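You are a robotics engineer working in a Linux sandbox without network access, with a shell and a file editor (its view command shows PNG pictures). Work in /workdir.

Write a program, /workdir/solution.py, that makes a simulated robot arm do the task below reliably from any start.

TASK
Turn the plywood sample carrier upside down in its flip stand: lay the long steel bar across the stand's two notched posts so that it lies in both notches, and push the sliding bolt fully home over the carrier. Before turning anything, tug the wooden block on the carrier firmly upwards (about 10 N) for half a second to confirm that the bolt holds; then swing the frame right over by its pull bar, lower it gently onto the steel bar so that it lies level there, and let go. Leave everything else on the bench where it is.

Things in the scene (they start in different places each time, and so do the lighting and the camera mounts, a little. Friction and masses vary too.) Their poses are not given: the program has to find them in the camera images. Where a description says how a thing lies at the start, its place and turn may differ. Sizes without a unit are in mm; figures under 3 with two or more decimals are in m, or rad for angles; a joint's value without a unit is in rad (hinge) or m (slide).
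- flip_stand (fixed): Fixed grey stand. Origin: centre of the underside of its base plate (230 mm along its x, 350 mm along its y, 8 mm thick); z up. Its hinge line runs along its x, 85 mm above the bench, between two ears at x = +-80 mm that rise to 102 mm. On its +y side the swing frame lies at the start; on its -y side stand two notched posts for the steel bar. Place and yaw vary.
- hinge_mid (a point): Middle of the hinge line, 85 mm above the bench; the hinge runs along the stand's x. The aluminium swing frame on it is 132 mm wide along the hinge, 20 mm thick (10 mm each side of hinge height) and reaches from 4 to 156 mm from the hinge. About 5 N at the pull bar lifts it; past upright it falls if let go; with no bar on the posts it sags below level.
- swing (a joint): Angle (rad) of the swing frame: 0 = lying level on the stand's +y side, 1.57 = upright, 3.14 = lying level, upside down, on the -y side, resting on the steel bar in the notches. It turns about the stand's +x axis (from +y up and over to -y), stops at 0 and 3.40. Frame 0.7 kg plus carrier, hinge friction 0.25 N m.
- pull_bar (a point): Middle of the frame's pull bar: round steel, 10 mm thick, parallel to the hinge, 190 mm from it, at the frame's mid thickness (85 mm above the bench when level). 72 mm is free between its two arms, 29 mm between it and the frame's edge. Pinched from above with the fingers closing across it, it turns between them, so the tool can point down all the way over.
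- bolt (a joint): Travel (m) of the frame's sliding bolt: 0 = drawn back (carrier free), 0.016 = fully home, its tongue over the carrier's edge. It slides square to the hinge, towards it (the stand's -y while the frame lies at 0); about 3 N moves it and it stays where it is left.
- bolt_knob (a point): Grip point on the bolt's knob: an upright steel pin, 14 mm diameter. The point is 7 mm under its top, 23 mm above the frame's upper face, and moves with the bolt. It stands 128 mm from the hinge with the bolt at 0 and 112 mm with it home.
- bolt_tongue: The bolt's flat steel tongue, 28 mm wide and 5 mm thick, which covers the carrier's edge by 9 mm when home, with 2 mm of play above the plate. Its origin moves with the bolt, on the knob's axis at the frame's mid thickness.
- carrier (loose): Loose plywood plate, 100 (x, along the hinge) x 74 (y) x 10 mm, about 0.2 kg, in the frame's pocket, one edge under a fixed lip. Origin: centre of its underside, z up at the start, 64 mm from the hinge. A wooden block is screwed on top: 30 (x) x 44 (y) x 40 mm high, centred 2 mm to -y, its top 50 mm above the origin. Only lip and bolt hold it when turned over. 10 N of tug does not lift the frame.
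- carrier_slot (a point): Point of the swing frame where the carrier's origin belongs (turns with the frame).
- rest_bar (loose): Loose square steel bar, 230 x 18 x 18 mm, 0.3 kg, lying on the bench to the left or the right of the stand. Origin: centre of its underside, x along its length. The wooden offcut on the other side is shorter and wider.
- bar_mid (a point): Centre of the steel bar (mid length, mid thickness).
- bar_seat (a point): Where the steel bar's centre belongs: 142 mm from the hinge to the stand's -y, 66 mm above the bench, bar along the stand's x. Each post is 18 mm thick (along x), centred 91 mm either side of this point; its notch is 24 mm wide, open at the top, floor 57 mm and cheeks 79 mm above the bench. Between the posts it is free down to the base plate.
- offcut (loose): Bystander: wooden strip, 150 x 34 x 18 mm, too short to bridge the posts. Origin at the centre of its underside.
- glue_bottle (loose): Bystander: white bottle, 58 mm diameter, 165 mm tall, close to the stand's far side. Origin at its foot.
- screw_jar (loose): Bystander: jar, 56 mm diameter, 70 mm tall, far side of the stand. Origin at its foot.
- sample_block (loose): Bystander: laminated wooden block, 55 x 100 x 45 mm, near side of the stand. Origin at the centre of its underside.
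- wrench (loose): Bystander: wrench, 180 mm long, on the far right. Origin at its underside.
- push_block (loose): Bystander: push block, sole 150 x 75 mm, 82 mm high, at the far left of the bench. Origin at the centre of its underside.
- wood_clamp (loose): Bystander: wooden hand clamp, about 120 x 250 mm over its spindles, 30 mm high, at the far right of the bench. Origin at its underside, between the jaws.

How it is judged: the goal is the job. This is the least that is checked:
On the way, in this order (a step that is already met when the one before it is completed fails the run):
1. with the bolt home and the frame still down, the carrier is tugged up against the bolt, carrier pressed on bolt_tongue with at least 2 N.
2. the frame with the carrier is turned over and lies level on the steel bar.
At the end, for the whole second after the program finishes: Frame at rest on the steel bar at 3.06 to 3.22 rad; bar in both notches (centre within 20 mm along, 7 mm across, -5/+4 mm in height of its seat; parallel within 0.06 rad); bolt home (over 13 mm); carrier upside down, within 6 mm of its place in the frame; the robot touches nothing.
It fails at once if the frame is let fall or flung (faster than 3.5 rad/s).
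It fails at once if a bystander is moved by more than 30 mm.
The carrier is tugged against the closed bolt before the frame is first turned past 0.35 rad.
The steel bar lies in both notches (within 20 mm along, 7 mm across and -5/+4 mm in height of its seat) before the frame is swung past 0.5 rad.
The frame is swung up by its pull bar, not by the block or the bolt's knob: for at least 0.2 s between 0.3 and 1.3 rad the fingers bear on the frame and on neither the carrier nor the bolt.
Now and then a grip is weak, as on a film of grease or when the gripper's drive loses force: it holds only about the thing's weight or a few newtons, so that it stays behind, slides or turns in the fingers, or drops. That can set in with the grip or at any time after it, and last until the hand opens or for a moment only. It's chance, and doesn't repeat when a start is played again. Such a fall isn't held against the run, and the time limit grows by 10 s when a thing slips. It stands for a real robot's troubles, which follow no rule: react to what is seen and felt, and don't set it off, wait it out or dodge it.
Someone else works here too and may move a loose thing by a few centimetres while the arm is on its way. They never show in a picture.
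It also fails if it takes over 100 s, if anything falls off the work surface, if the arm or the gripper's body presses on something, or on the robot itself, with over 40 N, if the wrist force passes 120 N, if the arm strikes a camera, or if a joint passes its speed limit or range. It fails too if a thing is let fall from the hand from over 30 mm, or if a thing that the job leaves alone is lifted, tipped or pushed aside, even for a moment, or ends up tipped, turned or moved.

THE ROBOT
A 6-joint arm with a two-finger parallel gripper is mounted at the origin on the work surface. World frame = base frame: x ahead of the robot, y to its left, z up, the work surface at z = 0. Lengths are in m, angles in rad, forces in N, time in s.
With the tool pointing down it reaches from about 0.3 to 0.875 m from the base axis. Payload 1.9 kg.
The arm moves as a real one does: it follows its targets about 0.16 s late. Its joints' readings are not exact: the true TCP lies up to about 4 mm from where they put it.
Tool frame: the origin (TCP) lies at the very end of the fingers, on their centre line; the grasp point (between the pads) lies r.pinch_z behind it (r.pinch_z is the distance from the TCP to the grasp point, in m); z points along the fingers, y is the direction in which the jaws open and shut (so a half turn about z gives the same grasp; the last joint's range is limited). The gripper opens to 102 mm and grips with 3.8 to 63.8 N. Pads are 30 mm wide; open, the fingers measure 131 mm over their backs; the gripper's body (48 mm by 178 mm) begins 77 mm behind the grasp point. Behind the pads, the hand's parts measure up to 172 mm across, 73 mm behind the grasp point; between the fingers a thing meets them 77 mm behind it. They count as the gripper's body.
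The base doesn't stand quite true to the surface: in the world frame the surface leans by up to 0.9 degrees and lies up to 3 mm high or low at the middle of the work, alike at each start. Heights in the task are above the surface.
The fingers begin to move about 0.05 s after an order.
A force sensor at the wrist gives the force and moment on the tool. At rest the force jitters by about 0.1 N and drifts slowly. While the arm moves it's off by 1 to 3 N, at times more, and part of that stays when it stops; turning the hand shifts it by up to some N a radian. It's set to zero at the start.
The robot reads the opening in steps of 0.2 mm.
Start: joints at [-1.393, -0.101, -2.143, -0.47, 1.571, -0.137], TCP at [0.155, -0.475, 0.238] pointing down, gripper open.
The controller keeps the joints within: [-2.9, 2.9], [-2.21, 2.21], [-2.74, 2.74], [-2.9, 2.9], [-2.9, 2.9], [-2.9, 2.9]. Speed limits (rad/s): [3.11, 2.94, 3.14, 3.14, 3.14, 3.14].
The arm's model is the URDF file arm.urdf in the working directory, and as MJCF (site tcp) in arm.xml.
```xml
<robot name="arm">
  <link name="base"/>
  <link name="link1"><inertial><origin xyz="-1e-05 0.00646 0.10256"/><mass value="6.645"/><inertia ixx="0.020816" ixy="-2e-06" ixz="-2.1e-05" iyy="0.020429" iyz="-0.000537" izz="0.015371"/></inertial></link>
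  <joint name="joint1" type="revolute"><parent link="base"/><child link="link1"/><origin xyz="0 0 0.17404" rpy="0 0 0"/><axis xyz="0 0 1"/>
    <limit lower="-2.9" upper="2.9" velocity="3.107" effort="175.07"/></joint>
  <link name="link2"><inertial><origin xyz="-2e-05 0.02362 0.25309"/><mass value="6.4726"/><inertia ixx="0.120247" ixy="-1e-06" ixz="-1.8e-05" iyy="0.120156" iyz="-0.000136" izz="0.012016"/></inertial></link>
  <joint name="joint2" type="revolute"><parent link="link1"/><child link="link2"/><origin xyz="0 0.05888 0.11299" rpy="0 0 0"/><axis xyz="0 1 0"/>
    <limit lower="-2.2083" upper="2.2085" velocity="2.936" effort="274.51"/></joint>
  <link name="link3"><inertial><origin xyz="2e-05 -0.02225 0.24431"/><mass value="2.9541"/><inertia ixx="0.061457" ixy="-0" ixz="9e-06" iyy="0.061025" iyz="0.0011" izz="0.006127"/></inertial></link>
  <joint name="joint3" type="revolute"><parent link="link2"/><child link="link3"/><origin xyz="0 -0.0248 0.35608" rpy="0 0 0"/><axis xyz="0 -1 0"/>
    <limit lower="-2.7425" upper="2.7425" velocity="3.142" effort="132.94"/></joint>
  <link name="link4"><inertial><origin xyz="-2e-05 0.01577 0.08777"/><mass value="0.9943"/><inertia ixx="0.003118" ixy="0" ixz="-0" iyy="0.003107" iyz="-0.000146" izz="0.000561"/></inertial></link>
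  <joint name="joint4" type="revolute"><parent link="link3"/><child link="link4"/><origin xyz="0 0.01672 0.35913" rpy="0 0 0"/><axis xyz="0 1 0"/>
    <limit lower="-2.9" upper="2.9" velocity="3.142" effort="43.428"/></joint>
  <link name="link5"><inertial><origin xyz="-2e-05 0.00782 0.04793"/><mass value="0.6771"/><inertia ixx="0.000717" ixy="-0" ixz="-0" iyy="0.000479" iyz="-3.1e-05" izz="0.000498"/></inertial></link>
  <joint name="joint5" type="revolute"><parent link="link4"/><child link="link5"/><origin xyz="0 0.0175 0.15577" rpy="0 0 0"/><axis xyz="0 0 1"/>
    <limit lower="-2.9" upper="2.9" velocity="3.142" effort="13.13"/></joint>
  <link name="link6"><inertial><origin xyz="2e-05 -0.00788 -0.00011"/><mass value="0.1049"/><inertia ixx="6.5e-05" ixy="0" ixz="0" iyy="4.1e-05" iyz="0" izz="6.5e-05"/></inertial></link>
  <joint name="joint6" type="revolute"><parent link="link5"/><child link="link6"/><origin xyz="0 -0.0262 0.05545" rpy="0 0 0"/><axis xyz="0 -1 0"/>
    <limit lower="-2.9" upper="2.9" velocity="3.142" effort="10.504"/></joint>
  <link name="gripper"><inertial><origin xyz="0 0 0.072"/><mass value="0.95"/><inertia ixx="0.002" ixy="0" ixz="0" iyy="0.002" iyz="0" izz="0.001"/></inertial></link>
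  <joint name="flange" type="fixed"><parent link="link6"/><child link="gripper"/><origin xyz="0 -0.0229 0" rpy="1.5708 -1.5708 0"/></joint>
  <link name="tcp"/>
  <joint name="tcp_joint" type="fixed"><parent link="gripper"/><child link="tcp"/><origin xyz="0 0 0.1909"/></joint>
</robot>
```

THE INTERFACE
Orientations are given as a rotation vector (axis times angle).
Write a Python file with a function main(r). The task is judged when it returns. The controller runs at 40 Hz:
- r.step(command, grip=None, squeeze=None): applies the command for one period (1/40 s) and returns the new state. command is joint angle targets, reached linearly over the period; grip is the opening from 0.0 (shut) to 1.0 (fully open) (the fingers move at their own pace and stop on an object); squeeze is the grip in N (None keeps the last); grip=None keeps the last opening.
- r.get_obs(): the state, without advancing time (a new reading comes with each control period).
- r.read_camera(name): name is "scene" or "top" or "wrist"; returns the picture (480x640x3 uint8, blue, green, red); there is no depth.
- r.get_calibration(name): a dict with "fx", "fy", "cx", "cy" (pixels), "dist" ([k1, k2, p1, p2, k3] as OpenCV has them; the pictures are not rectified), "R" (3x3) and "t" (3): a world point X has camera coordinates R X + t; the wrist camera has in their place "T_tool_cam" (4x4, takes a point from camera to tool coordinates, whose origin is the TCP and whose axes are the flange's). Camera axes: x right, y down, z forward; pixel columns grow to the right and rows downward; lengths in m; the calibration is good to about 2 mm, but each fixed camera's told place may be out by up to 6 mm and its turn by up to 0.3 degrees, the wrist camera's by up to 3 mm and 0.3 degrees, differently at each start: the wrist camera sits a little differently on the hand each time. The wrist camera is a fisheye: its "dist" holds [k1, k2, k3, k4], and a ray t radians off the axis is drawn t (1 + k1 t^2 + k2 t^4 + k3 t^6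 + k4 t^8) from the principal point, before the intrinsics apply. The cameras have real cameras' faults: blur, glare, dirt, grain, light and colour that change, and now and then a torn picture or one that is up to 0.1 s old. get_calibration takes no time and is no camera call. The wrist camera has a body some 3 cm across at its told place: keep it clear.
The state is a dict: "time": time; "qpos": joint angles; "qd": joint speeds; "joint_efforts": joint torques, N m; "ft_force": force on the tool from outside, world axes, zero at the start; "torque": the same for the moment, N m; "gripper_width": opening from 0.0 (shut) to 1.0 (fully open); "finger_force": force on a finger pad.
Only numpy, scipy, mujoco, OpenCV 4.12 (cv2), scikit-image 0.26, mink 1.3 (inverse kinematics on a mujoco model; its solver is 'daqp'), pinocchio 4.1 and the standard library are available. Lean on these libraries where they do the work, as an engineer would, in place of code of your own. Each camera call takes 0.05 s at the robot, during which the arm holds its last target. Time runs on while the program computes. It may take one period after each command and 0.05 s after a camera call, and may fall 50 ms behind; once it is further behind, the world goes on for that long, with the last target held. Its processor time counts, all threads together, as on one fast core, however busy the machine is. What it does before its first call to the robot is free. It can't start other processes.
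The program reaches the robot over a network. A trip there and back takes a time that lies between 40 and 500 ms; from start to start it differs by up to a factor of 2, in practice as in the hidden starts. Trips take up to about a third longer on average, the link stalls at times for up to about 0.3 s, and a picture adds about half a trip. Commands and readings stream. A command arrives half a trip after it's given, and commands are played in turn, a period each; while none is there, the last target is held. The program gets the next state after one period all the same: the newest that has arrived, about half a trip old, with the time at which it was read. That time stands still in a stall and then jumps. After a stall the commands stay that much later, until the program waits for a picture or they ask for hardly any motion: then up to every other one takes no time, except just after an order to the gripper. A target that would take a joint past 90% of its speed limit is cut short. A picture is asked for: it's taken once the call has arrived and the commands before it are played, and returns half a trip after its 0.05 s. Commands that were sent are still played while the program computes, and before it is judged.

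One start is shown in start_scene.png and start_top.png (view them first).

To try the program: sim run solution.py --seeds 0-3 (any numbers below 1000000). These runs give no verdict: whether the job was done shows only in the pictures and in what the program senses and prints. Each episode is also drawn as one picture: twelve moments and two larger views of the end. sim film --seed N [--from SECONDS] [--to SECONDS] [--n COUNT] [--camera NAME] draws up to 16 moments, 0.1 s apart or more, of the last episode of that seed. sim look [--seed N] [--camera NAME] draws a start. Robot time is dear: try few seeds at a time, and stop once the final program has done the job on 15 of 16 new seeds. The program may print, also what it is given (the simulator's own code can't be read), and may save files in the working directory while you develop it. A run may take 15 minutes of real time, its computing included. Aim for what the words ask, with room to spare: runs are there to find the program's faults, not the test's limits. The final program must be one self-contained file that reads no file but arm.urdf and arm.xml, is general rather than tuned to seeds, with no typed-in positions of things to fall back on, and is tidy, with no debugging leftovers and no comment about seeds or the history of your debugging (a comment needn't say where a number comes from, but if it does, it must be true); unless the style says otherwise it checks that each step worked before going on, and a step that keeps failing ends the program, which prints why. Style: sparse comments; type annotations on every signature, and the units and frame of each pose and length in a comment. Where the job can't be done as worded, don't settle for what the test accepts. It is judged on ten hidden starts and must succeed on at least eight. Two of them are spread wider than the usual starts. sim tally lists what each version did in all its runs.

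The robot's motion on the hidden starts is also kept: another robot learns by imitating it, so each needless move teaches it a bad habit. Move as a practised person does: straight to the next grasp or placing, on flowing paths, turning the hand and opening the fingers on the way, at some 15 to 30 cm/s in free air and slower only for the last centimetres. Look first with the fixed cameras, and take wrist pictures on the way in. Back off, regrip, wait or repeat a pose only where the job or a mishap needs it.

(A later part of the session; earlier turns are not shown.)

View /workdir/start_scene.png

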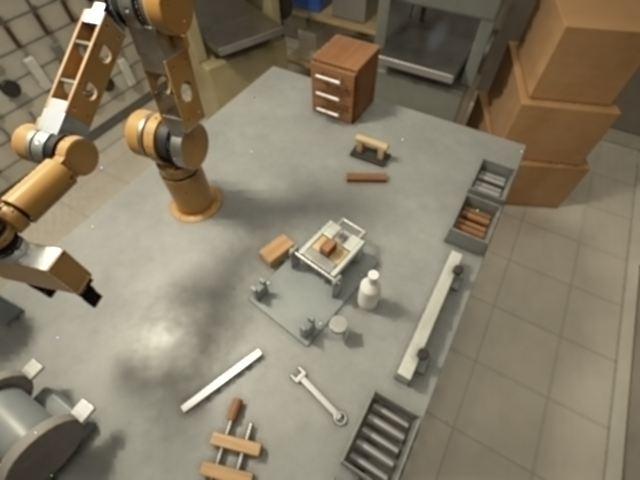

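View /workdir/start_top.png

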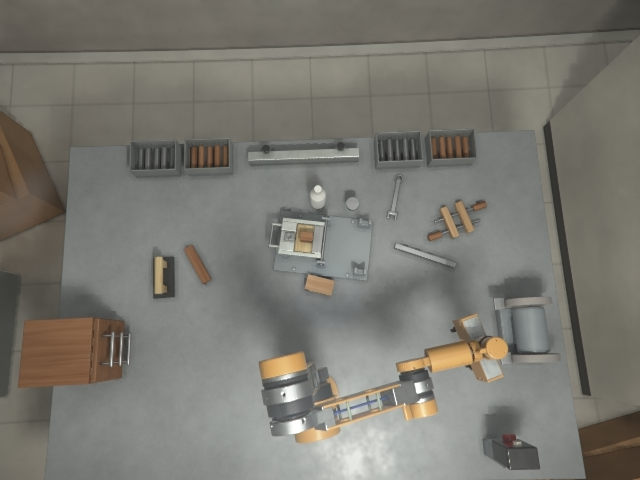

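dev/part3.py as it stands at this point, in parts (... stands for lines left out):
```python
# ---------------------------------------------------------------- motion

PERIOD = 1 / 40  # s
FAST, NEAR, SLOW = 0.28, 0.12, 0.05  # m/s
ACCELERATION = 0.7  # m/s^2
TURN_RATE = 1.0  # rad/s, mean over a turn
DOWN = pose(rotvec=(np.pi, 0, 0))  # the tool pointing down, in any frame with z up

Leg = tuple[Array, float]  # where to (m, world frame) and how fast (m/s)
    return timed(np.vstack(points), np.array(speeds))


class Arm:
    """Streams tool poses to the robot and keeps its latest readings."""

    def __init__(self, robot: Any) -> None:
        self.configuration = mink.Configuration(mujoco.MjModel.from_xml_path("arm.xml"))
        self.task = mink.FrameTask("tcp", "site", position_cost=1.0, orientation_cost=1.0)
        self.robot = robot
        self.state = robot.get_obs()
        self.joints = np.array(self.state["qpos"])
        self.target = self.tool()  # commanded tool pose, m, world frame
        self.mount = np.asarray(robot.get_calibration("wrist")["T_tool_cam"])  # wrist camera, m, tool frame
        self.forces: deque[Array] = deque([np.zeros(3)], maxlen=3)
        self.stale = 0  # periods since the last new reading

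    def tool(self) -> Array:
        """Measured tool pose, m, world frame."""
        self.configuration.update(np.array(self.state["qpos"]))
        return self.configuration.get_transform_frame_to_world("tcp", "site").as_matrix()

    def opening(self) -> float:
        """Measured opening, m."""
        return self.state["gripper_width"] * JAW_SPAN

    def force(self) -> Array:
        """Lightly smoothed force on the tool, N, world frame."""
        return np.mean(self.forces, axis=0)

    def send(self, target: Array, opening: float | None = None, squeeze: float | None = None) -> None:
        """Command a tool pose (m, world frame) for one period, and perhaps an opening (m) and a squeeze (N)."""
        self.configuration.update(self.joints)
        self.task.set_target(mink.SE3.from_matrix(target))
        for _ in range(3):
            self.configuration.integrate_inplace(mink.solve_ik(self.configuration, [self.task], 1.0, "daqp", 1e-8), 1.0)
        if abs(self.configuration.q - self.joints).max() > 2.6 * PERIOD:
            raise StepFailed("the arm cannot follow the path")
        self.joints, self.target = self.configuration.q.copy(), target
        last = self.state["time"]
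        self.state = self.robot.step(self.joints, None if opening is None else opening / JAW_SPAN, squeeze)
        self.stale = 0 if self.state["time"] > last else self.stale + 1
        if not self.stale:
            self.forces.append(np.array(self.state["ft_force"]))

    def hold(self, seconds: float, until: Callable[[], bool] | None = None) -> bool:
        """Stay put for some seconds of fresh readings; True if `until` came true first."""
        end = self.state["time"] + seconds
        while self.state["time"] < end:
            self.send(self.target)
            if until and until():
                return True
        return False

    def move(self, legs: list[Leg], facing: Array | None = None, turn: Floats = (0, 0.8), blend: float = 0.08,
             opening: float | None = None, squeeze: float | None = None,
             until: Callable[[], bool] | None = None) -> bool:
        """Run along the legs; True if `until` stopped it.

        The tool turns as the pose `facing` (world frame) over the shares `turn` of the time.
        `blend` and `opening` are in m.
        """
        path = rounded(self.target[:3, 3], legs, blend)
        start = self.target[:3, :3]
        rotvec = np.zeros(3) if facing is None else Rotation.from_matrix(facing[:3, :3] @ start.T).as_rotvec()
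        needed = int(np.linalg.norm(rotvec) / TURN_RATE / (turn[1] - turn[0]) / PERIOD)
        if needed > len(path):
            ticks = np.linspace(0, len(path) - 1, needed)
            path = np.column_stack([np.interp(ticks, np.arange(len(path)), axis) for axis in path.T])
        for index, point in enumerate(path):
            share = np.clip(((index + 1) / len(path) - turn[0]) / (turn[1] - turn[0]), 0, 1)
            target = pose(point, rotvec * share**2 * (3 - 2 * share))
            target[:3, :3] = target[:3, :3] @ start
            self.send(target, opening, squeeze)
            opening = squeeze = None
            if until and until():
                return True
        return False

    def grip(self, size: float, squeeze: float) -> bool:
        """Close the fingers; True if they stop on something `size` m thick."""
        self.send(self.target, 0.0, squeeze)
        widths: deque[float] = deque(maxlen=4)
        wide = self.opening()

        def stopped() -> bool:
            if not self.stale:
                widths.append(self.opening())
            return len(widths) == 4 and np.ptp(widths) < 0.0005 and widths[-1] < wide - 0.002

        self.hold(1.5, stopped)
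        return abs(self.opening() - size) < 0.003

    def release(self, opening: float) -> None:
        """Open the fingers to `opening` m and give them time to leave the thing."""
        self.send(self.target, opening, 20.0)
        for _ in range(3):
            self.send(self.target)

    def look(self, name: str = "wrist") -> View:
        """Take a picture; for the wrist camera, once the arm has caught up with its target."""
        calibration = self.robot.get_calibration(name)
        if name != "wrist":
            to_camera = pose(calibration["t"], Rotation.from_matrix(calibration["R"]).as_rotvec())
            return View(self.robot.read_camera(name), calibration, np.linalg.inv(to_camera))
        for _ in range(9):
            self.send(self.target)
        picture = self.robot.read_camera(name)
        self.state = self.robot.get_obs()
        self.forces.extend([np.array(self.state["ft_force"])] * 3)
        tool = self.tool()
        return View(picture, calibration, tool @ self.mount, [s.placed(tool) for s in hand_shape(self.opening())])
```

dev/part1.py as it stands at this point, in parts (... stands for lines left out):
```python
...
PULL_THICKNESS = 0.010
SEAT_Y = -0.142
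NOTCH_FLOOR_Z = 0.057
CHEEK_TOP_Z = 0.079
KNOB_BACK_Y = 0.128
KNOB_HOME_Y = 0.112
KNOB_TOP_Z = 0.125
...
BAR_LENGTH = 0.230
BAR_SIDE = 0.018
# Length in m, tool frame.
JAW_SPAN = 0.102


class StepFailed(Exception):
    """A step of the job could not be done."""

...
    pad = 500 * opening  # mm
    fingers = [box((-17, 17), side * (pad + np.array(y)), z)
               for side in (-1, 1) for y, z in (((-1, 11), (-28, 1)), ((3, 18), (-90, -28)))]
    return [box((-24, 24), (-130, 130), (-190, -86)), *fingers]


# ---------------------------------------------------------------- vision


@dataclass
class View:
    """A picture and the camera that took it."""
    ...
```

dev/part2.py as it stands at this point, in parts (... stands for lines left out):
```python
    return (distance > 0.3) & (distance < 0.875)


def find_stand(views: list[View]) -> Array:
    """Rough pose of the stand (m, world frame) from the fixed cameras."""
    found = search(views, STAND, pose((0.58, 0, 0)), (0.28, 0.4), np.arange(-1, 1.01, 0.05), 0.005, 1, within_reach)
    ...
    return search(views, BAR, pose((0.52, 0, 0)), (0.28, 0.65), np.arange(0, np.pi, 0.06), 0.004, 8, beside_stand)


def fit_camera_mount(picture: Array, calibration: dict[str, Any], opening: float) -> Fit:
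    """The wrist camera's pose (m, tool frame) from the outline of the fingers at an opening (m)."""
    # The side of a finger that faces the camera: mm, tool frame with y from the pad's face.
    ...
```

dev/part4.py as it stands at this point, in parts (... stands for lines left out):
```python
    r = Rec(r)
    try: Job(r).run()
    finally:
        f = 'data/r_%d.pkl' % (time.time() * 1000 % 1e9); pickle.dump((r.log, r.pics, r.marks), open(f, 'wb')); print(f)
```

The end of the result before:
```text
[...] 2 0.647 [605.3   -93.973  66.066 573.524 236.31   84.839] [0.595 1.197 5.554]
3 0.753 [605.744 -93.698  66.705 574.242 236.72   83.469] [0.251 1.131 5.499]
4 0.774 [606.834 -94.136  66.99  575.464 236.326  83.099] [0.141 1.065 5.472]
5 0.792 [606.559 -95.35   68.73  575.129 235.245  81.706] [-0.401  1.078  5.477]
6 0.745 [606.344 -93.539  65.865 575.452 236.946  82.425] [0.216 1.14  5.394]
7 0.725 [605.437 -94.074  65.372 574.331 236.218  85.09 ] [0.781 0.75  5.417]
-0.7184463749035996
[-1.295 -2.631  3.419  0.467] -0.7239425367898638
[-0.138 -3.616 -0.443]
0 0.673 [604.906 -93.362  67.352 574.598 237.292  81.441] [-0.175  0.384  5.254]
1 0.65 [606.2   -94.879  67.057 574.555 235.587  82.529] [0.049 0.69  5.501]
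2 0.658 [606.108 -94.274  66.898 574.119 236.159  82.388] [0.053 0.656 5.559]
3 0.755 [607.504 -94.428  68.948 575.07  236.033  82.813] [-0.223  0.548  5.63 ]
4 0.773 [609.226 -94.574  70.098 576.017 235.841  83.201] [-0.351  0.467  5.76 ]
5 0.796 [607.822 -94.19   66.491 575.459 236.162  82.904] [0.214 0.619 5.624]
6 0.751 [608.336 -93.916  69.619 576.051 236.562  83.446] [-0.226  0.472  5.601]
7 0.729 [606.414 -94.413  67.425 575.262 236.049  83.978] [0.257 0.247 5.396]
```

```bash
cd /workdir; python3 - <<'E'
s=open('dev/part3.py').read()
s=s[:s.index('class Arm:')]+'''class Arm:
    """Streams tool poses to the robot and keeps its latest readings."""

    def __init__(self, robot: Any) -> None:
        self.configuration = mink.Configuration(mujoco.MjModel.from_xml_path("arm.xml"))
        self.task = mink.FrameTask("tcp", "site", position_cost=1.0, orientation_cost=1.0)
        self.robot = robot
        self.state = robot.get_obs()
        self.fresh = True
        self.joints = np.array(self.state["qpos"])
        self.target = self.tool()  # commanded tool pose, m, world frame
        self.mount = np.asarray(robot.get_calibration("wrist")["T_tool_cam"])  # wrist camera's pose, m, tool frame
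        self.orders: dict[str, float] = {}
        self.wrenches: deque[Array] = deque([np.zeros(6)], maxlen=3)
        self.tare = np.zeros(6)

    def tool(self) -> Array:
        """Measured tool pose, m, world frame."""
        self.configuration.update(np.array(self.state["qpos"]))
        return self.configuration.get_transform_frame_to_world("tcp", "site").as_matrix()

    def opening(self) -> float:
        """Measured opening, m."""
        return self.state["gripper_width"] * JAW_SPAN

    def load(self) -> Array:
        """Force (N) and moment (N m) on the tool since the last `zero`, world frame."""
        return np.mean(self.wrenches, axis=0) - self.tare

    def zero(self) -> None:
        self.tare = np.mean(self.wrenches, axis=0)

    def order(self, opening: float | None = None, squeeze: float | None = None) -> None:
        """Have the next command set the opening (m) or the squeeze (N)."""
        if opening is not None:
            self.orders["grip"] = opening / JAW_SPAN
        if squeeze is not None:
            self.orders["squeeze"] = squeeze

    def send(self, target: Array) -> None:
        """Command a tool pose (m, world frame) for one period."""
        self.configuration.update(self.joints)
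        self.task.set_target(mink.SE3.from_matrix(target))
        for _ in range(3):
            self.configuration.integrate_inplace(mink.solve_ik(self.configuration, [self.task], 1.0, "daqp", 1e-8), 1.0)
        if abs(self.configuration.q - self.joints).max() > JOINT_SPEED * PERIOD:
            raise StepFailed("the arm cannot follow the path")
        self.joints, self.target = self.configuration.q.copy(), target
        last = self.state["time"]
        self.state = self.robot.step(self.joints, **self.orders)
        self.orders = {}
        self.fresh = self.state["time"] > last
        if self.fresh:
            self.wrenches.append(np.r_[self.state["ft_force"], self.state["torque"]])

    def follow(self, path: Array, facing: Array | None = None, opening: float | None = None,
               clear: float = -np.inf, until: Callable[[], bool] | None = None) -> bool:
        """Run along a timed path (m, world frame); True if `until` stopped it.

        Once above the height `clear` (m, world frame), the fingers go to `opening` (m)
        and the tool turns to lie as in the pose `facing` (world frame).
        """
        start = self.target[:3, :3]
        rotvec = np.zeros(3) if facing is None else Rotation.from_matrix(facing[:3, :3] @ start.T).as_rotvec()
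        begin, end = min(np.argmax(path[:, 2] > clear) / len(path), 0.6), 0.8
        needed = int(np.linalg.norm(rotvec) / TURN_RATE / (end - begin) / PERIOD)
        if needed > len(path):
            ticks = np.linspace(0, len(path) - 1, needed)
            path = np.column_stack([np.interp(ticks, np.arange(len(path)), axis) for axis in path.T])
        for index, point in enumerate(path):
            share = np.clip(((index + 1) / len(path) - begin) / (end - begin), 0, 1)
            if share > 0:
                self.order(opening)
                opening = None
            target = pose(point, rotvec * share**2 * (3 - 2 * share))
            target[:3, :3] = target[:3, :3] @ start
            self.send(target)
            if until and until():
                return True
        return False

    def path(self, legs: list[Leg], blend: float = 0.08) -> Array:
        """Timed path (m, world frame) from the present target along the legs, corners rounded over `blend` m."""
        return rounded(self.target[:3, 3], legs, blend)

    def grip(self, size: float, squeeze: float) -> bool:
        """Close the fingers, zeroing the load just before they touch; True if they stop `size` m apart."""
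        self.order(0.0, squeeze)
        self.zero()
        widths: deque[float] = deque(maxlen=3)
        wide, deadline = self.opening(), self.state["time"] + 2
        while self.state["time"] < deadline:
            self.send(self.target)
            if not self.fresh:
                continue
            widths.append(self.opening())
            if widths[-1] > wide - 0.002:
                self.zero()
            elif len(widths) == 3 and np.ptp(widths) < 0.0004:
                break
        return abs(self.opening() - size) < 0.003

    def release(self, opening: float) -> None:
        """Stop pressing, and open the fingers to `opening` m."""
        start, rest = self.target, self.tool()[:3, 3]
        self.order(opening)
        for share in (0.25, 0.5, 0.75, 1.0):
            self.send(pose((rest - start[:3, 3]) * share) @ start)

    def look_from(self, name: str) -> View:
        """A fixed camera's picture."""
        calibration = self.robot.get_calibration(name)
        to_camera = pose(calibration["t"], Rotation.from_matrix(calibration["R"]).as_rotvec())
        return View(self.robot.read_camera(name), calibration, np.linalg.inv(to_camera))

    def look(self) -> View:
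        """The wrist camera's picture, taken once the arm has caught up with its target."""
        for _ in range(9):
            self.send(self.target)
        picture = self.robot.read_camera("wrist")
        self.state = self.robot.get_obs()
        self.wrenches.extend([np.r_[self.state["ft_force"], self.state["torque"]]] * 3)
        tool = self.tool()
        # In a stall of the link the reading dates from before the arm came to rest.
        if np.linalg.norm(tool[:3, 3] - self.target[:3, 3]) > 0.0015:
            tool = self.target
        hand = [solid.placed(tool) for solid in hand_shape(self.opening())]
        return View(picture, self.robot.get_calibration("wrist"), tool @ self.mount, hand)

    def calibrate_camera(self) -> None:
        """Find how the wrist camera really sits on the hand."""
        calibration = self.robot.get_calibration("wrist")
        for _ in range(TRIES):
            score, mount = fit_camera_mount(self.robot.read_camera("wrist"), calibration, self.opening())
            if score > 0.65:
                self.mount = mount
                return
        raise StepFailed("the wrist camera does not show the fingers")
'''
s=s.replace("DOWN = pose(","JOINT_SPEED = 2.6  # rad/s\nDOWN = pose(")
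open('dev/part3.py','w').write(s)
s=open('dev/part1.py').read()
s=s.replace("JAW_SPAN = 0.102\n","JAW_SPAN = 0.102\n\nTRIES = 4\n").replace("CHEEK_TOP_Z = 0.079\nKNOB_BACK_Y = 0.128\n","CHEEK_TOP_Z = 0.079\n")
s=s.replace("box((-24, 24), (-130, 130), (-190, -86))","box((-24, 24), (-89, 89), (-190, -84.5))")
open('dev/part1.py','w').write(s)
s=open('dev/part2.py').read()
a=s.index('def find_stand');b=s.index('def fit_camera_mount')
s=s[:a]+'''def find_stand(views: list[View]) -> Array | None:
    """Rough pose of the stand (m, world frame) from the fixed cameras."""
    found = search(views, STAND, pose((0.58, 0, 0)), (0.28, 0.4), np.arange(-1, 1.01, 0.05), 0.005, 1, within_reach)
    return found[0][1] if found and found[0][0] > 0.18 else None


def find_bars(views: list[View], stand: Array) -> list[Array]:
    """Likely poses of the bar on the bench, best first, given the stand's pose (all m, world frame)."""

    def beside_stand(places: Array) -> Array:
        return within_reach(places) & (abs(transform(np.linalg.inv(stand), places)[..., 1]) > 0.195)

    bars: list[Array] = []
    yaws = np.arange(0, np.pi, 0.06)
    for score, bar in search(views, BAR, pose((0.52, 0, 0)), (0.28, 0.65), yaws, 0.004, 8, beside_stand):
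        if score > 0.45 and all(np.linalg.norm(bar[:3, 3] - other[:3, 3]) > 0.08 for other in bars):
            bars.append(bar)
    return bars


def measure_stand(view: View, guess: Array) -> Array | None:
    """The stand's pose from a wrist picture and a rough pose (both m, world frame)."""
    starts = search([view], STAND, guess, (0.03, 0.03), np.linspace(-0.075, 0.075, 7), 0.003, 2)
    score, stand = best_fit([view], STAND, [at for _, at in starts], (0.01, 0.01, 0.01, 0.02, 0.02, 0.05), 0.005)
    return stand if score > 0.42 else None


def measure_bar(view: View, guess: Array) -> Array | None:
    """The pose of the bar on the bench from a wrist picture and a rough pose (both m, world frame)."""
    found = search([view], BAR, guess, (0.08, 0.08), np.linspace(-0.54, 0.54, 37), 0.0025, 3)
    starts = [at for score, at in found if score > 0.5]
    score, bar = best_fit([view], BAR, starts, (0.01, 0.01, 0.008, 0.02, 0.02, 0.05), 0.003)
    return levelled(bar) if score > 0.6 else None


def find_fallen_bar(views: list[View], place: Array) -> Fit:
    """The bar near a place (m, world frame), lying on the bench, lying on something or leaning on it."""
    # Height of the bar's origin (m, world frame) and its slope (rad).
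    postures = [(height, 0.0) for height in (0, 0.02, 0.04, 0.057, 0.079, 0.098, 0.128)]
    postures += [(height, np.arcsin(2 * height / BAR_LENGTH)) for height in (0.015, 0.03, 0.045, 0.06, 0.075)]
    postures += [(0.09, 0.2), (0.115, 0.2)]
    found: list[Fit] = []
    for height, slope in postures:
        yaws = np.arange(0, 2 * np.pi if slope else np.pi, 0.07)
        found += search(views, BAR, pose((*place[:2], height), (0, slope, 0)), (0.13, 0.13), yaws, 0.004, 2)
    found.sort(key=lambda result: -result[0])
    starts = [at @ pose((x, y, 0)) for _, at in found[:8] for x in (-0.012, 0, 0.012) for y in (-0.005, 0.005)]
    return best_fit(views, BAR, starts, LOOSE, 0.003)


def measure_swing(views: list[View], stand: Array, angles: Array) -> tuple[float, float]:
    """Agreement and value (rad) of the likeliest swing angle, given the stand's pose (m, world frame)."""
    return max((agreement(views, swung(angle), stand, 0.008, 1.5), float(angle)) for angle in angles)


'''+s[b:]
open('dev/part2.py','w').write(s)
s=open('dev/part1.py').read()
s=s.replace("--- vision\n","--- vision\n\nLOOSE = (0.03, 0.03, 0.03, 0.5, 0.3, 0.2)  # uncertainty of a fallen bar's pose: m and rad, bar frame\n")
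open('dev/part1.py','w').write(s)
E
cat > dev/part4.py <<'E'


# ---------------------------------------------------------------- the job

# Lengths in m, tool frame.
BAR_OPENING = 0.042
KNOB_OPENING = 0.038
BLOCK_OPENING = 0.056
PULL_OPENING = 0.028
SENSOR_TO_PLATE = 0.243  # from the force sensor to the carrier's plate while the block is held
# Heights of the TCP in m, world frame.
OVER_BOTTLE = 0.205
OVER_STAND = 0.150
OVER_BENCH = 0.115

TUG = 10.0  # N
LIGHT_SQUEEZE = 7.0  # N; the pads slip before the stiff arm can press hard on what it sets down


def levelled(frame: Array) -> Array:
    """A pose (m, world frame) without its tilt."""
    return pose(frame[:3, 3], (0, 0, yaw_of(frame)))


def clearance(grasp: Array, stand: Array) -> float:
    """Gap (m) between the open hand at the tool pose `grasp` and the stand (poses in m, world frame)."""
    points = np.vstack([solid.edges(np.array([1.0, 0, 1]), 0.008)[0] for solid in STAND + BOLT])
    points = transform(np.linalg.inv(grasp) @ stand, points)
    return min((abs(points - solid.frame[:3, 3]) - solid.half).max(1).min() for solid in hand_shape(BAR_OPENING))


@dataclass
class BarGrasp:
    """How the hand takes the bar."""

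    shift: float = 0.0  # m along the bar's x
    lean: float = 0.0  # rad about the bar's x

    def height(self) -> float:
        """The TCP's height, m, bar frame; a leaning hand stays higher, to keep its lower finger off the bench."""
        return 0.005 + 0.02 * abs(self.lean)

    def tool(self, bar: Array) -> Array:
        """Tool pose for a pose of the bar (both m, world frame)."""
        return bar @ pose((self.shift, 0, self.height()), (self.lean, 0, 0)) @ DOWN


def choose_grasp(bar: Array, stand: Array) -> BarGrasp:
    """The plainest grasp that keeps the hand off the stand (poses in m, world frame)."""
    grasps = [BarGrasp(shift, lean) for shift in np.linspace(-0.054, 0.054, 7) for lean in np.linspace(-0.2, 0.2, 5)]
    grasps.sort(key=lambda grasp: abs(grasp.shift) + 0.2 * abs(grasp.lean))
    for wanted in (0.008, 0.004, 0.0):
        for grasp in grasps:
            if clearance(grasp.tool(bar), stand) > wanted:
                return grasp
    raise StepFailed("the steel bar lies where the hand cannot get at it")


class Job:
    """The task's steps, each checked and retried."""

    def __init__(self, robot: Any) -> None:
        self.arm = Arm(robot)
        self.stand = np.eye(4)  # pose, m, world frame; set by `survey` and refined by the wrist pictures

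    def at(self, x: float, y: float, z: float) -> Array:
        """A point (m) taken from the stand frame to the world frame."""
        return transform(self.stand, np.array([x, y, z]))

    def tip(self) -> Array:
        """Measured TCP, m, stand frame."""
        return transform(np.linalg.inv(self.stand), self.arm.tool()[:3, 3])

    def load(self) -> Array:
        """Force (N) and moment (N m) on the tool, stand frame."""
        return (self.arm.load().reshape(2, 3) @ self.stand[:3, :3]).ravel()

    def upright(self) -> Array:
        """A tool pose (world frame) that points down, with the jaws square to the hinge."""
        return levelled(self.stand) @ DOWN

    def side_of(self, point: Array) -> float:
        """The y (m, stand frame) of a point (m, world frame)."""
        return float(transform(np.linalg.inv(self.stand), point)[1])

    def run(self) -> None:
        self.arm.calibrate_camera()
        self.lay_bar()
        self.secure_carrier()
        self.turn_frame()

    def survey(self) -> list[Array]:
        """Find the stand with the fixed cameras; returns the likely poses of the bar (m, world frame)."""
        for _ in range(TRIES):
            views = [self.arm.look_from("top"), self.arm.look_from("scene")]
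            stand = find_stand(views)
            if stand is not None and (bars := find_bars(views, stand)):
                self.stand = stand
                return bars
        raise StepFailed("the fixed cameras do not show the stand and the steel bar")

    def sight_stand(self, held: Sequence[Solid] = ()) -> None:
        """Refine the stand's pose with the wrist camera; `held` (tool frame) hides part of it."""
        for _ in range(TRIES):
            view = self.arm.look()
            view.blockers += [solid.placed(self.arm.target) for solid in held]
            stand = measure_stand(view, self.stand)
            if stand is not None:
                self.stand = stand
                return
        raise StepFailed("the wrist camera does not show the stand")

    # The steel bar

    def lay_bar(self) -> None:
        bar = self.approach_bar()
        for _ in range(TRIES):
            grasp = choose_grasp(bar, self.stand)
            lost = self.carry_bar(grasp) if self.pick_bar(bar, grasp) else bar[:3, 3]
            if lost is None:
                return
            print("The steel bar is not in the hand: looking for it.")
            bar = self.recover_bar(lost)
            if self.is_seated(bar):
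                return
        raise StepFailed("the steel bar could not be brought to the notches")

    def handy(self, bar: Array) -> Array:
        """The bar's pose (m, world frame) without roll, and the way round that needs the least turning."""
        now, goal = yaw_of(self.arm.target), yaw_of(self.stand)
        flips = min((-1, 0, 1), key=lambda n: abs(yaw_of(bar) + n * np.pi - np.array([now, goal])) @ (0.5, 1))
        slope = -np.arcsin(bar[2, 0]) * (-1 if flips else 1)
        return pose(bar[:3, 3], (0, 0, yaw_of(bar) + flips * np.pi)) @ pose(rotvec=(0, slope, 0))

    def hover(self, bar: Array) -> View:
        """Go over the bar (pose in m, world frame), to where the wrist camera sees both its ends, and look."""
        start, goal = self.arm.target[:3, 3], transform(bar, np.array([-0.05, 0, OVER_BENCH]))
        legs = [(goal, FAST)]
        sides = self.side_of(start), self.side_of(goal)
        if min(sides) < 0.2 and max(sides) > -0.15:
            legs.insert(0, (np.r_[goal[:2], OVER_BOTTLE], FAST))
            middle = (start + goal)[:2] / 2
            middle *= max(1, 0.42 / np.linalg.norm(middle))  # bows away from the robot's own base
            legs.insert(0, (np.r_[middle, OVER_BOTTLE + 0.015], FAST))
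        self.arm.follow(self.arm.path(legs, 0.25), bar @ DOWN, BAR_OPENING)
        return self.arm.look()

    def approach_bar(self) -> Array:
        """Bring the hand over the bar; returns the bar's pose as seen from there (m, world frame)."""
        for guess in self.survey()[:3]:
            guess = self.handy(guess)
            view = self.hover(guess)
            for _ in range(3):
                bar = measure_bar(view, guess)
                if bar is None:
                    view = self.arm.look()
                elif transform(np.linalg.inv(guess), bar[:3, 3])[0] < -0.03:  # the hand hides its near end
                    guess = bar
                    view = self.hover(guess)
                else:
                    if clearance(BarGrasp().tool(bar), self.stand) < 0.03:
                        self.note_stand(view)
                    return bar
            self.arm.follow(self.arm.path([(np.r_[self.arm.target[:2, 3], OVER_BOTTLE], FAST)]))
        raise StepFailed("the wrist camera does not show the steel bar")

    def note_stand(self, view: View) -> None:
        """Refine the stand's pose if the wrist picture happens to show it."""
        stand = measure_stand(view, self.stand)
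        if stand is not None:
            self.stand = stand

    def pick_bar(self, bar: Array, grasp: BarGrasp) -> bool:
        """Close the fingers on the bar (pose in m, world frame)."""
        arm, tool = self.arm, grasp.tool(bar)
        arm.zero()
        legs = [(transform(tool, np.array([0, 0, -0.06])), FAST), (tool[:3, 3], NEAR)]
        if arm.follow(arm.path(legs), tool, BAR_OPENING, until=lambda: arm.load()[2] > 12):
            return False
        return arm.grip(BAR_SIDE, 25 + 500 * abs(grasp.shift))

    def carry_bar(self, grasp: BarGrasp) -> Array | None:
        """Lay the held bar in the notches; if that fails, returns where it left the hand (m, world frame)."""
        arm = self.arm
        start = last_held = arm.target[:3, 3]
        rest = NOTCH_FLOOR_Z + grasp.height()  # TCP, m, stand frame

        def lost() -> bool:
            nonlocal last_held
            if abs(arm.opening() - BAR_SIDE) < 0.003:
                last_held = arm.tool()[:3, 3]
            return arm.opening() < BAR_SIDE / 2

        def lost_or_stopped() -> bool:
            if arm.target[2, 3] < self.at(grasp.shift, SEAT_Y, rest + 0.006)[2]:
                arm.order(squeeze=LIGHT_SQUEEZE)
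            return lost() or self.load()[2] > (3 if self.tip()[2] < rest + 0.007 else 7)

        height = OVER_BOTTLE if self.side_of(start) > -0.2 else OVER_STAND
        above = self.at(grasp.shift, SEAT_Y, CHEEK_TOP_Z + 0.045)
        legs = [(np.r_[start[:2], height], FAST), (np.r_[above[:2], height], FAST), (above, FAST)]
        for _ in range(TRIES):
            if arm.follow(arm.path(legs), self.upright(), clear=height - 0.06, until=lost):
                return last_held
            self.sight_stand([box((-170, 170), (-11, 11), (-15, 8))])
            if lost():
                return last_held
            arm.zero()
            legs = [(self.at(grasp.shift, SEAT_Y, rest + rise), speed)
                    for rise, speed in ((0.034, NEAR), (0.003, SLOW), (-0.009, CREEP))]
            stopped = arm.follow(arm.path(legs, 0.004), self.upright(), until=lost_or_stopped)
            if lost() or not stopped:
                return last_held
            if self.tip()[2] < rest + 0.013:
                arm.release(KNOB_OPENING)
                return None
            print("The steel bar met the top of a post: aiming again.")
            arm.order(squeeze=30)
            legs = [(above, NEAR)]
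        raise StepFailed("the steel bar does not go into the notches")

    def recover_bar(self, place: Array) -> Array:
        """The bar's pose after it left the hand at a place (both m, world frame), seen from two sides."""
        arm = self.arm
        arm.order(BAR_OPENING)
        facing = pose((*place[:2], OVER_BOTTLE), (0, 0, yaw_of(arm.target)))
        legs = [(np.r_[arm.target[:2, 3], OVER_BOTTLE], FAST)]
        for _ in range(2):
            arm.follow(arm.path([*legs, (transform(facing, np.array([-0.06, 0, 0])), FAST)]), facing @ DOWN,
                       clear=OVER_STAND)
            views = [arm.look(), arm.look_from("scene")]
            if abs(self.side_of(place)) < 0.35:
                self.note_stand(views[0])
                seen = best_fit(views[1:], STAND, [self.stand], [0.01] * 3 + [1e-4] * 3, 0.008)[1]
                views[1].camera = self.stand @ np.linalg.inv(seen) @ views[1].camera
            bar = find_fallen_bar(views, place)[1]
            facing = pose((*bar[:2, 3], OVER_BOTTLE), (0, 0, yaw_of(self.handy(bar))))
            aside = -np.copysign(0.04, transform(np.linalg.inv(facing), views[0].camera[:3, 3])[1])
            arm.follow(arm.path([(transform(facing, np.array([-0.06, aside, 0])), FAST)]), facing @ DOWN)
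            starts = [bar @ pose((0, 0, z), (roll, slope, 0))
                      for z in (-0.012, 0, 0.012) for roll in (-0.5, 0, 0.5) for slope in (-0.1, 0, 0.1)]
            score, bar = best_fit([views[0], arm.look()], BAR, starts, LOOSE, 0.003)
            if score > 0.55:
                return self.handy(bar)
            place, legs = bar[:3, 3], []
        raise StepFailed("the steel bar slipped from the hand and is not to be found")

    def is_seated(self, bar: Array) -> bool:
        """Whether the bar (pose in m, world frame) lies in both notches."""
        local = np.linalg.inv(self.stand) @ bar
        offset = local[:3, 3] - (0, SEAT_Y, NOTCH_FLOOR_Z)
        return bool(np.all(abs(offset) < (0.012, 0.005, 0.006)) and np.all(abs(local[1:3, 0]) < 0.05))

    # The bolt and the tug

    def secure_carrier(self) -> None:
        arm = self.arm
        here = arm.target[:3, 3]
        legs = [(np.r_[here[:2], max(here[2], OVER_STAND + 0.01)], FAST), (self.at(-0.02, 0.122, 0.155), FAST)]
        arm.follow(arm.path(legs), self.upright(), KNOB_OPENING)
        self.sight_stand()
        for _ in range(TRIES):
            if self.push_bolt() and self.bolt_holds():
                return
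            print("The bolt is not home: pushing it again.")
        raise StepFailed("the bolt does not hold the carrier")

    def hop(self, y: float, z: float, opening: float, over: float = BLOCK_TOP_Z) -> None:
        """Bring the fingers, `opening` m apart, down at (0, y, z), passing over the height `over` (m, stand frame)."""
        arm = self.arm
        here = transform(np.linalg.inv(self.stand), arm.target[:3, 3])
        top = over + 0.019
        legs = [(self.at(*here[:2], top), FAST)] if here[2] < top - 0.005 else []
        legs += [(self.at(0, y, top), FAST), (self.at(0, y, z), NEAR)]
        arm.follow(arm.path(legs, 0.014), self.upright(), opening, self.at(*here[:2], top - 0.006)[2])

    def push_bolt(self) -> bool:
        """Push the bolt by its knob; True if it was felt to stop at its home."""
        arm, z = self.arm, KNOB_TOP_Z - 0.017
        # The open fingers straddle the knob's whole travel.
        self.hop(KNOB_HOME_Y + 0.010, z, KNOB_OPENING)
        home = arm.grip(KNOB_THICKNESS, 12)

        def is_home() -> bool:
            knob = self.tip()[1] + (arm.opening() - KNOB_THICKNESS) / 2
            return knob < KNOB_HOME_Y + 0.002 and self.load()[1] > 7

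        if home:
            # The wrist gives sideways, so a target past the stop makes a push of some 10 N.
            path = arm.path([(self.at(0, KNOB_HOME_Y - 0.005, z), SLOW)])
            home = arm.follow(np.pad(path, ((0, 50), (0, 0)), "edge"), until=is_home)
        arm.release(KNOB_THICKNESS + 0.010)
        return home

    def bolt_holds(self) -> bool:
        """Tug the block; True if the bolt's tongue takes its share of the pull."""
        arm, z = self.arm, BLOCK_TOP_Z - 0.019
        self.hop(BLOCK_Y, z, BLOCK_OPENING)
        for _ in range(TRIES):
            tugged = arm.grip(BLOCK_LENGTH, 25) and self.tug()
            _, side, up, moment, _, _ = self.load()
            arm.release(BLOCK_OPENING)
            if tugged:
                # With the lip alone holding, the pull would act 0.023 m or more to the stand's -y of the block's middle.
                return (moment - SENSOR_TO_PLATE * side) / up > -0.015
            print("The block slid in the fingers: gripping it again.")
            path = arm.path([(self.at(0, BLOCK_Y, z), SLOW)])
            arm.follow(np.pad(path, ((0, 12), (0, 0)), "edge"), self.upright())
        raise StepFailed("the block keeps sliding out of the fingers")

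    def tug(self) -> bool:
        """Pull the held block up with about TUG for half a second; False if it gives."""
        arm = self.arm
        start, deadline = self.tip()[2], arm.state["time"] + 6
        arm.follow(arm.path([(arm.target[:3, 3] + (0, 0, 0.0024), CREEP)]))  # takes up the play
        taut, since = arm.target, arm.state["time"]
        history: deque[tuple[float, float]] = deque([(since, 0.0)], maxlen=6)
        while arm.state["time"] < deadline and self.tip()[2] < start + 0.008:
            now, pull = arm.state["time"], -self.load()[2]
            if pull < 0.85 * TUG:
                since = now
            elif now - since > 0.5:
                return True
            history.append((now, pull))
            rate = (pull - history[0][1]) / max(now - history[0][0], 0.1)
            # The joint servos integrate, so the target's lead over the tool sets how fast the pull grows.
            lead = np.clip(0.00012 * (TUG - pull - 0.3 * rate), -0.0005, 0.001)
            rise = max(arm.tool()[2, 3] + lead - taut[2, 3], 0 if pull < 0.5 * TUG else -0.002)
            arm.send(pose((0, 0, rise)) @ taut)
        return False

    # The swing

    def turn_frame(self) -> None:
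        arm, angle = self.arm, 0.0
        for _ in range(TRIES):
            _, y, z = self.swing_arc(np.array([angle]))[0]
            self.hop(y, z, PULL_OPENING, max(BLOCK_TOP_Z, z + 0.025))
            landed = arm.grip(PULL_THICKNESS, 15) and self.swing(angle)
            if landed:
                arm.release(PULL_OPENING)
            here = arm.target[:3, 3]
            arm.follow(arm.path([(np.r_[here[:2], max(here[2] + 0.04, OVER_STAND)], FAST)]), opening=PULL_OPENING)
            angle = self.sight_swing(landed)
            if abs(angle - np.pi) < 0.07:
                return
            if angle > np.pi:
                raise StepFailed("the frame sags below level: the steel bar is not under it")
            print(f"The pull bar left the fingers and the frame stands at {angle:.2f} rad: gripping it again.")
        raise StepFailed("the frame could not be swung over")

    @staticmethod
    def swing_arc(angles: Array) -> Array:
        """The TCP (m, stand frame) while it holds the pull bar at these swing angles (rad)."""
        # The pull bar rolls a few mm towards the fingertips on the way up, and back on the way down.
        heights = HINGE_Z - 0.015 + (PULL_RADIUS + 0.004) * np.sin(angles)
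        return np.c_[np.zeros_like(angles), PULL_RADIUS * np.cos(angles), heights]

    def swing(self, start: float) -> bool:
        """Swing the held frame over from an angle (rad); True if it was felt to land."""
        arm = self.arm
        angles = np.linspace(start, np.pi + 0.06, 800)
        speeds = np.interp(angles, np.pi - np.array([0.35, 0.025, 0.02]), (0.2, SLOW, CREEP))
        level = self.swing_arc(np.array([np.pi]))[0]

        def lost() -> bool:
            return arm.opening() < PULL_THICKNESS / 2

        def lost_or_landed() -> bool:
            if np.linalg.norm(arm.target[:3, 3] - self.at(*level)) < 0.006:
                arm.order(squeeze=LIGHT_SQUEEZE)
            return lost() or (np.linalg.norm(self.tip() - level) < 0.012 and self.load()[2] > 1.5)

        path = timed(transform(self.stand, self.swing_arc(angles)), speeds)
        return arm.follow(path, until=lost_or_landed) and not lost()

    def sight_swing(self, landed: bool) -> float:
        """The swing angle (rad) as the cameras show it."""
        for _ in range(TRIES):
            views = [self.arm.look()]
            score, angle = measure_swing(views, self.stand, np.pi + np.linspace(-0.12, 0.12, 7))
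            if score > 0.45 and landed:
                return angle
            views.append(self.arm.look_from("scene"))
            angle = measure_swing(views, self.stand, np.arange(0, 3.4, np.pi / 60))[1]
            score, angle = measure_swing(views, self.stand, np.maximum(angle + np.linspace(-0.04, 0.04, 9), 0))
            if score > 0.4:
                return angle if angle > 0.3 else 0.0  # so low, the frame cannot stay up by itself
        raise StepFailed("the cameras do not show how the frame lies")


def main(r: Any) -> None:
    cv2.setNumThreads(1)
    try:
        Job(r).run()
    except StepFailed as reason:
        print(f"Stopped: {reason}.")
    else:
        print("Done: the frame lies upside down on the steel bar.")
E
sed -i 's/^FAST, NEAR, SLOW = 0.28, 0.12, 0.05/FAST, NEAR, SLOW, CREEP = 0.28, 0.12, 0.05, 0.01/' dev/part3.py
cat > dev/harness.py <<'E'


# ---- dev harness
import pickle, time
_main = main
FAULT = None
class Rec:
    def __init__(s, r): s.r = r; s.log = []; s.pics = []; s.marks = []; s.job = None; s.phase = None; s.n0 = 0; s.count = {}
    def get_obs(s): return s.r.get_obs()
    def get_calibration(s, n): return s.r.get_calibration(n)
    def step(s, q, grip=None, squeeze=None):
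        if FAULT: grip, squeeze = FAULT(s, grip, squeeze)
        o = s.r.step(q, grip, squeeze); s.log.append((q, grip, squeeze, o)); return o
    def read_camera(s, n):
        im = s.r.read_camera(n); s.pics.append((n, im, s.r.get_calibration(n), s.r.get_obs(), len(s.log))); return im
def main(r):
    np.set_printoptions(precision=1, suppress=True, linewidth=200)
    r = Rec(r); G = globals(); notes = []
    def wrap(name):
        f = getattr(Job, name)
        def g(self, *a):
            r.job = self; r.marks.append((name, len(r.log), self.stand)); i0 = len(r.log)
            if name != 'sight_stand': r.phase = name; r.n0 = i0; r.count[name] = r.count.get(name, 0) + 1
            out = f(self, *a)
            F = np.array([l[3]['ft_force'] - self.arm.tare[:3] for l in r.log[i0:]] or [np.zeros(3)])
            ex = ' pull ' + str(-F[-36::4, 2]) + ' cop %.1f' % (1e3 * (self.load()[3] - SENSOR_TO_PLATE * self.load()[1]) / self.load()[2]) if name == 'tug' else ''
            if name == 'pick_bar': ex = ' shift %.3f lean %.2f' % (a[1].shift, a[1].lean)
            o = out[0] if isinstance(out, list) else out
            if isinstance(o, np.ndarray) and o.ndim == 2: o = np.r_[o[:3, 3] * 1e3, np.degrees(yaw_of(o)), np.degrees(o[2, 0])]
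            print('%.1f %s -> %s tip%s |F|%.0f%s %s' % (self.arm.state['time'], name, o, self.tip() * 1e3, np.linalg.norm(F, axis=1).max(), ex, ' '.join(notes))); notes.clear()
            return out
        setattr(Job, name, g)
    for n in 'survey approach_bar pick_bar carry_bar recover_bar sight_stand push_bolt tug swing sight_swing'.split(): wrap(n)
    for n in ('best_fit', 'fit_camera_mount', 'measure_swing'):
        def g(*a, f=G[n]):
            out = f(*a); notes.append('%.2f' % out[0]); return out
        G[n] = g
    try: _main(r)
    finally:
        f = 'data/r_%d.pkl' % (time.time() * 1000 % 1e9); pickle.dump((r.log, r.pics, r.marks), open(f, 'wb')); print(f)
E
cat > dev/build.sh <<'E'
cat dev/part[1-4].py > solution.py; cat solution.py dev/harness.py > dev/t.py
E
sh dev/build.sh; sim run dev/t.py --seeds 2-3;  sim run dev/t.py --seeds 55
```

```text
seed 2: ran (54.48 s, 0.97 s of it while the program computed)
  peaks (forces smoothed over 0.04 s; joint_speed as a share of its limit): {'wrist_N': 36.79, 'joint_speed': 0.27}; upsets: ['rest_bar was moved 19 mm at 5.6 s']
  printed:
    0.0 survey -> [468.  452.    0.  137.5   0. ] tip[-186.6 -429.6  238.1] |F|0 0.87
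    6.5 approach_bar -> [480.3 446.8  -5.1 -40.9   0. ] tip[-207.   570.9  116.6] |F|2 0.90
    8.3 pick_bar -> True tip[-148.   547.8    0.7] |F|27 shift -0.000 lean 0.00 
    12.9 sight_stand -> None tip[   0.4 -137.4  128.8] |F|4 0.69
    14.9 carry_bar -> None tip[   1.  -142.5   60.2] |F|13 
    17.3 sight_stand -> None tip[-20.2 119.7 154.8] |F|3 0.78
    19.3 push_bolt -> True tip[ -0.1 111.1 108.3] |F|18 
    23.6 tug -> True tip[  0.1  62.1 113.2] |F|18 pull [15.9 13.1  8.6  7.9 14.4 17.2 17.3  9.4  8.7] cop -20.0 
    The bolt is not home: pushing it again.
    26.4 push_bolt -> True tip[ -0.2 111.1 108.3] |F|20 
    30.9 tug -> True tip[  0.2  62.1 113.2] |F|19 pull [17.2  9.5  8.8  8.3 15.7 18.2 16.8 15.6 15.6] cop -17.2 
    The bolt is not home: pushing it again.
    33.6 push_bolt -> True tip[ -0.4 111.1 108.3] |F|20 
    38.0 tug -> True tip[ -0.1  62.  113.4] |F|18 pull [16.3 10.9  8.4  7.5 14.9 14.8 14.8 17.  13.6] cop -7.4 
    45.2 swing -> True tip[   0.6 -190.3   67. ] |F|22 
    46.7 sight_swing -> 3.061592653589793 tip[  -1.3 -190.3  150.1] |F|2 0.53
    The pull bar left the fingers and the frame stands at 3.06 rad: gripping it again.
    48.5 swing -> True tip[   2.1 -190.4   81.3] |F|50 
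    49.9 sight_swing -> 3.061592653589793 tip[   0.4 -190.7  150.2] |F|2 0.60
    The pull bar left the fingers and the frame stands at 3.06 rad: gripping it again.
    51.7 swing -> True tip[   2.4 -190.4   80.9] |F|52 
    53.1 sight_swing -> 3.101592653589793 tip[   0.7 -190.7  150.2] |F|2 0.59
    Done: the frame lies upside down on the steel bar.
    data/r_218500986.pkl
seed 3: stopped at 8.47 s: the force at the wrist passed 120 N (8.47 s, 1.06 s of it while the program computed)
  peaks (forces smoothed over 0.04 s; joint_speed as a share of its limit): {'wrist_N': 148.74, 'joint_speed': 0.25}; upsets: ['rest_bar was moved 25 mm at 4.9 s']
  printed:
    0.0 survey -> [520.  472.    0.  171.9   0. ] tip[-172.9 -524.8  238.1] |F|0 0.87
    7.0 approach_bar -> [514.6 512.  -24.4  -7.1   0. ] tip[-153.3  480.2  115.1] |F|3 0.45 0.94
    data/r_218456042.pkl
seed 2 drawn, picture: /workdir/pics/film_6_2.png
seed 3 drawn, picture: /workdir/pics/film_6_3.png
2 run
seed 55: ran (66.52 s, 1.07 s of it while the program computed)
  peaks (forces smoothed over 0.04 s; joint_speed as a share of its limit): {'wrist_N': 93.13, 'joint_speed': 0.25}; upsets: ['rest_bar was moved 21 mm at 4.7 s']
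  printed:
    0.0 survey -> [508.  268.    0.   24.1   0. ] tip[-400.2 -480.2  238.1] |F|0 0.88
    5.7 approach_bar -> [514.9 297.   -7.8  25.6   0. ] tip[-100.3  237.1  118.3] |F|4 0.88 0.67
    7.6 pick_bar -> True tip[-28.7 295.6   2.3] |F|77 shift 0.018 lean 0.00 
    11.3 sight_stand -> None tip[  20.6 -141.9  125.4] |F|79 0.68
    13.6 carry_bar -> None tip[  19.2 -142.5   57.4] |F|29 
    16.0 sight_stand -> None tip[-20.6 119.5 155.5] |F|3 0.68
    18.0 push_bolt -> True tip[ -0.1 111.2 108.3] |F|20 
    23.0 tug -> True tip[ -0.2  61.9 113.4] |F|15 pull [13.6 11.4  8.5  8.1  8.2  8.2 14.8 14.9 14.9] cop -20.3 
    The bolt is not home: pushing it again.
    25.6 push_bolt -> True tip[ -0.4 111.2 108.2] |F|18 
    31.2 tug -> True tip[ -0.1  62.  113.4] |F|15 pull [13.6 13.3 13.3  8.3  8.7  8.6 14.8 14.7 13.3] cop -16.2 
    The bolt is not home: pushing it again.
    33.8 push_bolt -> True tip[ -0.5 111.2 108.2] |F|17 
    39.4 tug -> False tip[ -0.1  62.  119.6] |F|5 pull [4.9 5.  5.1 5.1 4.9 4.8 4.9 4.9 4.9] cop -9.6 
    The block slid in the fingers: gripping it again.
    44.4 tug -> True tip[ -0.1  62.1 114. ] |F|9 pull [8.4 8.5 8.4 8.5 9.2 9.1 9.1 9.2 9.2] cop -15.5 
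    The bolt is not home: pushing it again.
    47.1 push_bolt -> True tip[ -0.4 111.2 108.1] |F|18 
    52.1 tug -> False tip[ -0.2  62.  119.8] |F|4 pull [3.9 3.9 3.7 3.8 3.9 3.9 3.8 3.8 3.8] cop -4.8 
    The block slid in the fingers: gripping it again.
    56.4 tug -> True tip[  0.   62.1 114. ] |F|15 pull [10.3  7.7  7.8  7.8 14.2 13.9 13.9  9.5  9.2] cop -7.1 
    63.6 swing -> True tip[   0.8 -190.2   66.3] |F|22 
    65.1 sight_swing -> 3.101592653589793 tip[  -1.2 -190.   150.5] |F|2 0.45
    Done: the frame lies upside down on the steel bar.
    data/r_218574849.pkl
seed 55 drawn, picture: /workdir/pics/film_7_55.png
1 run
```

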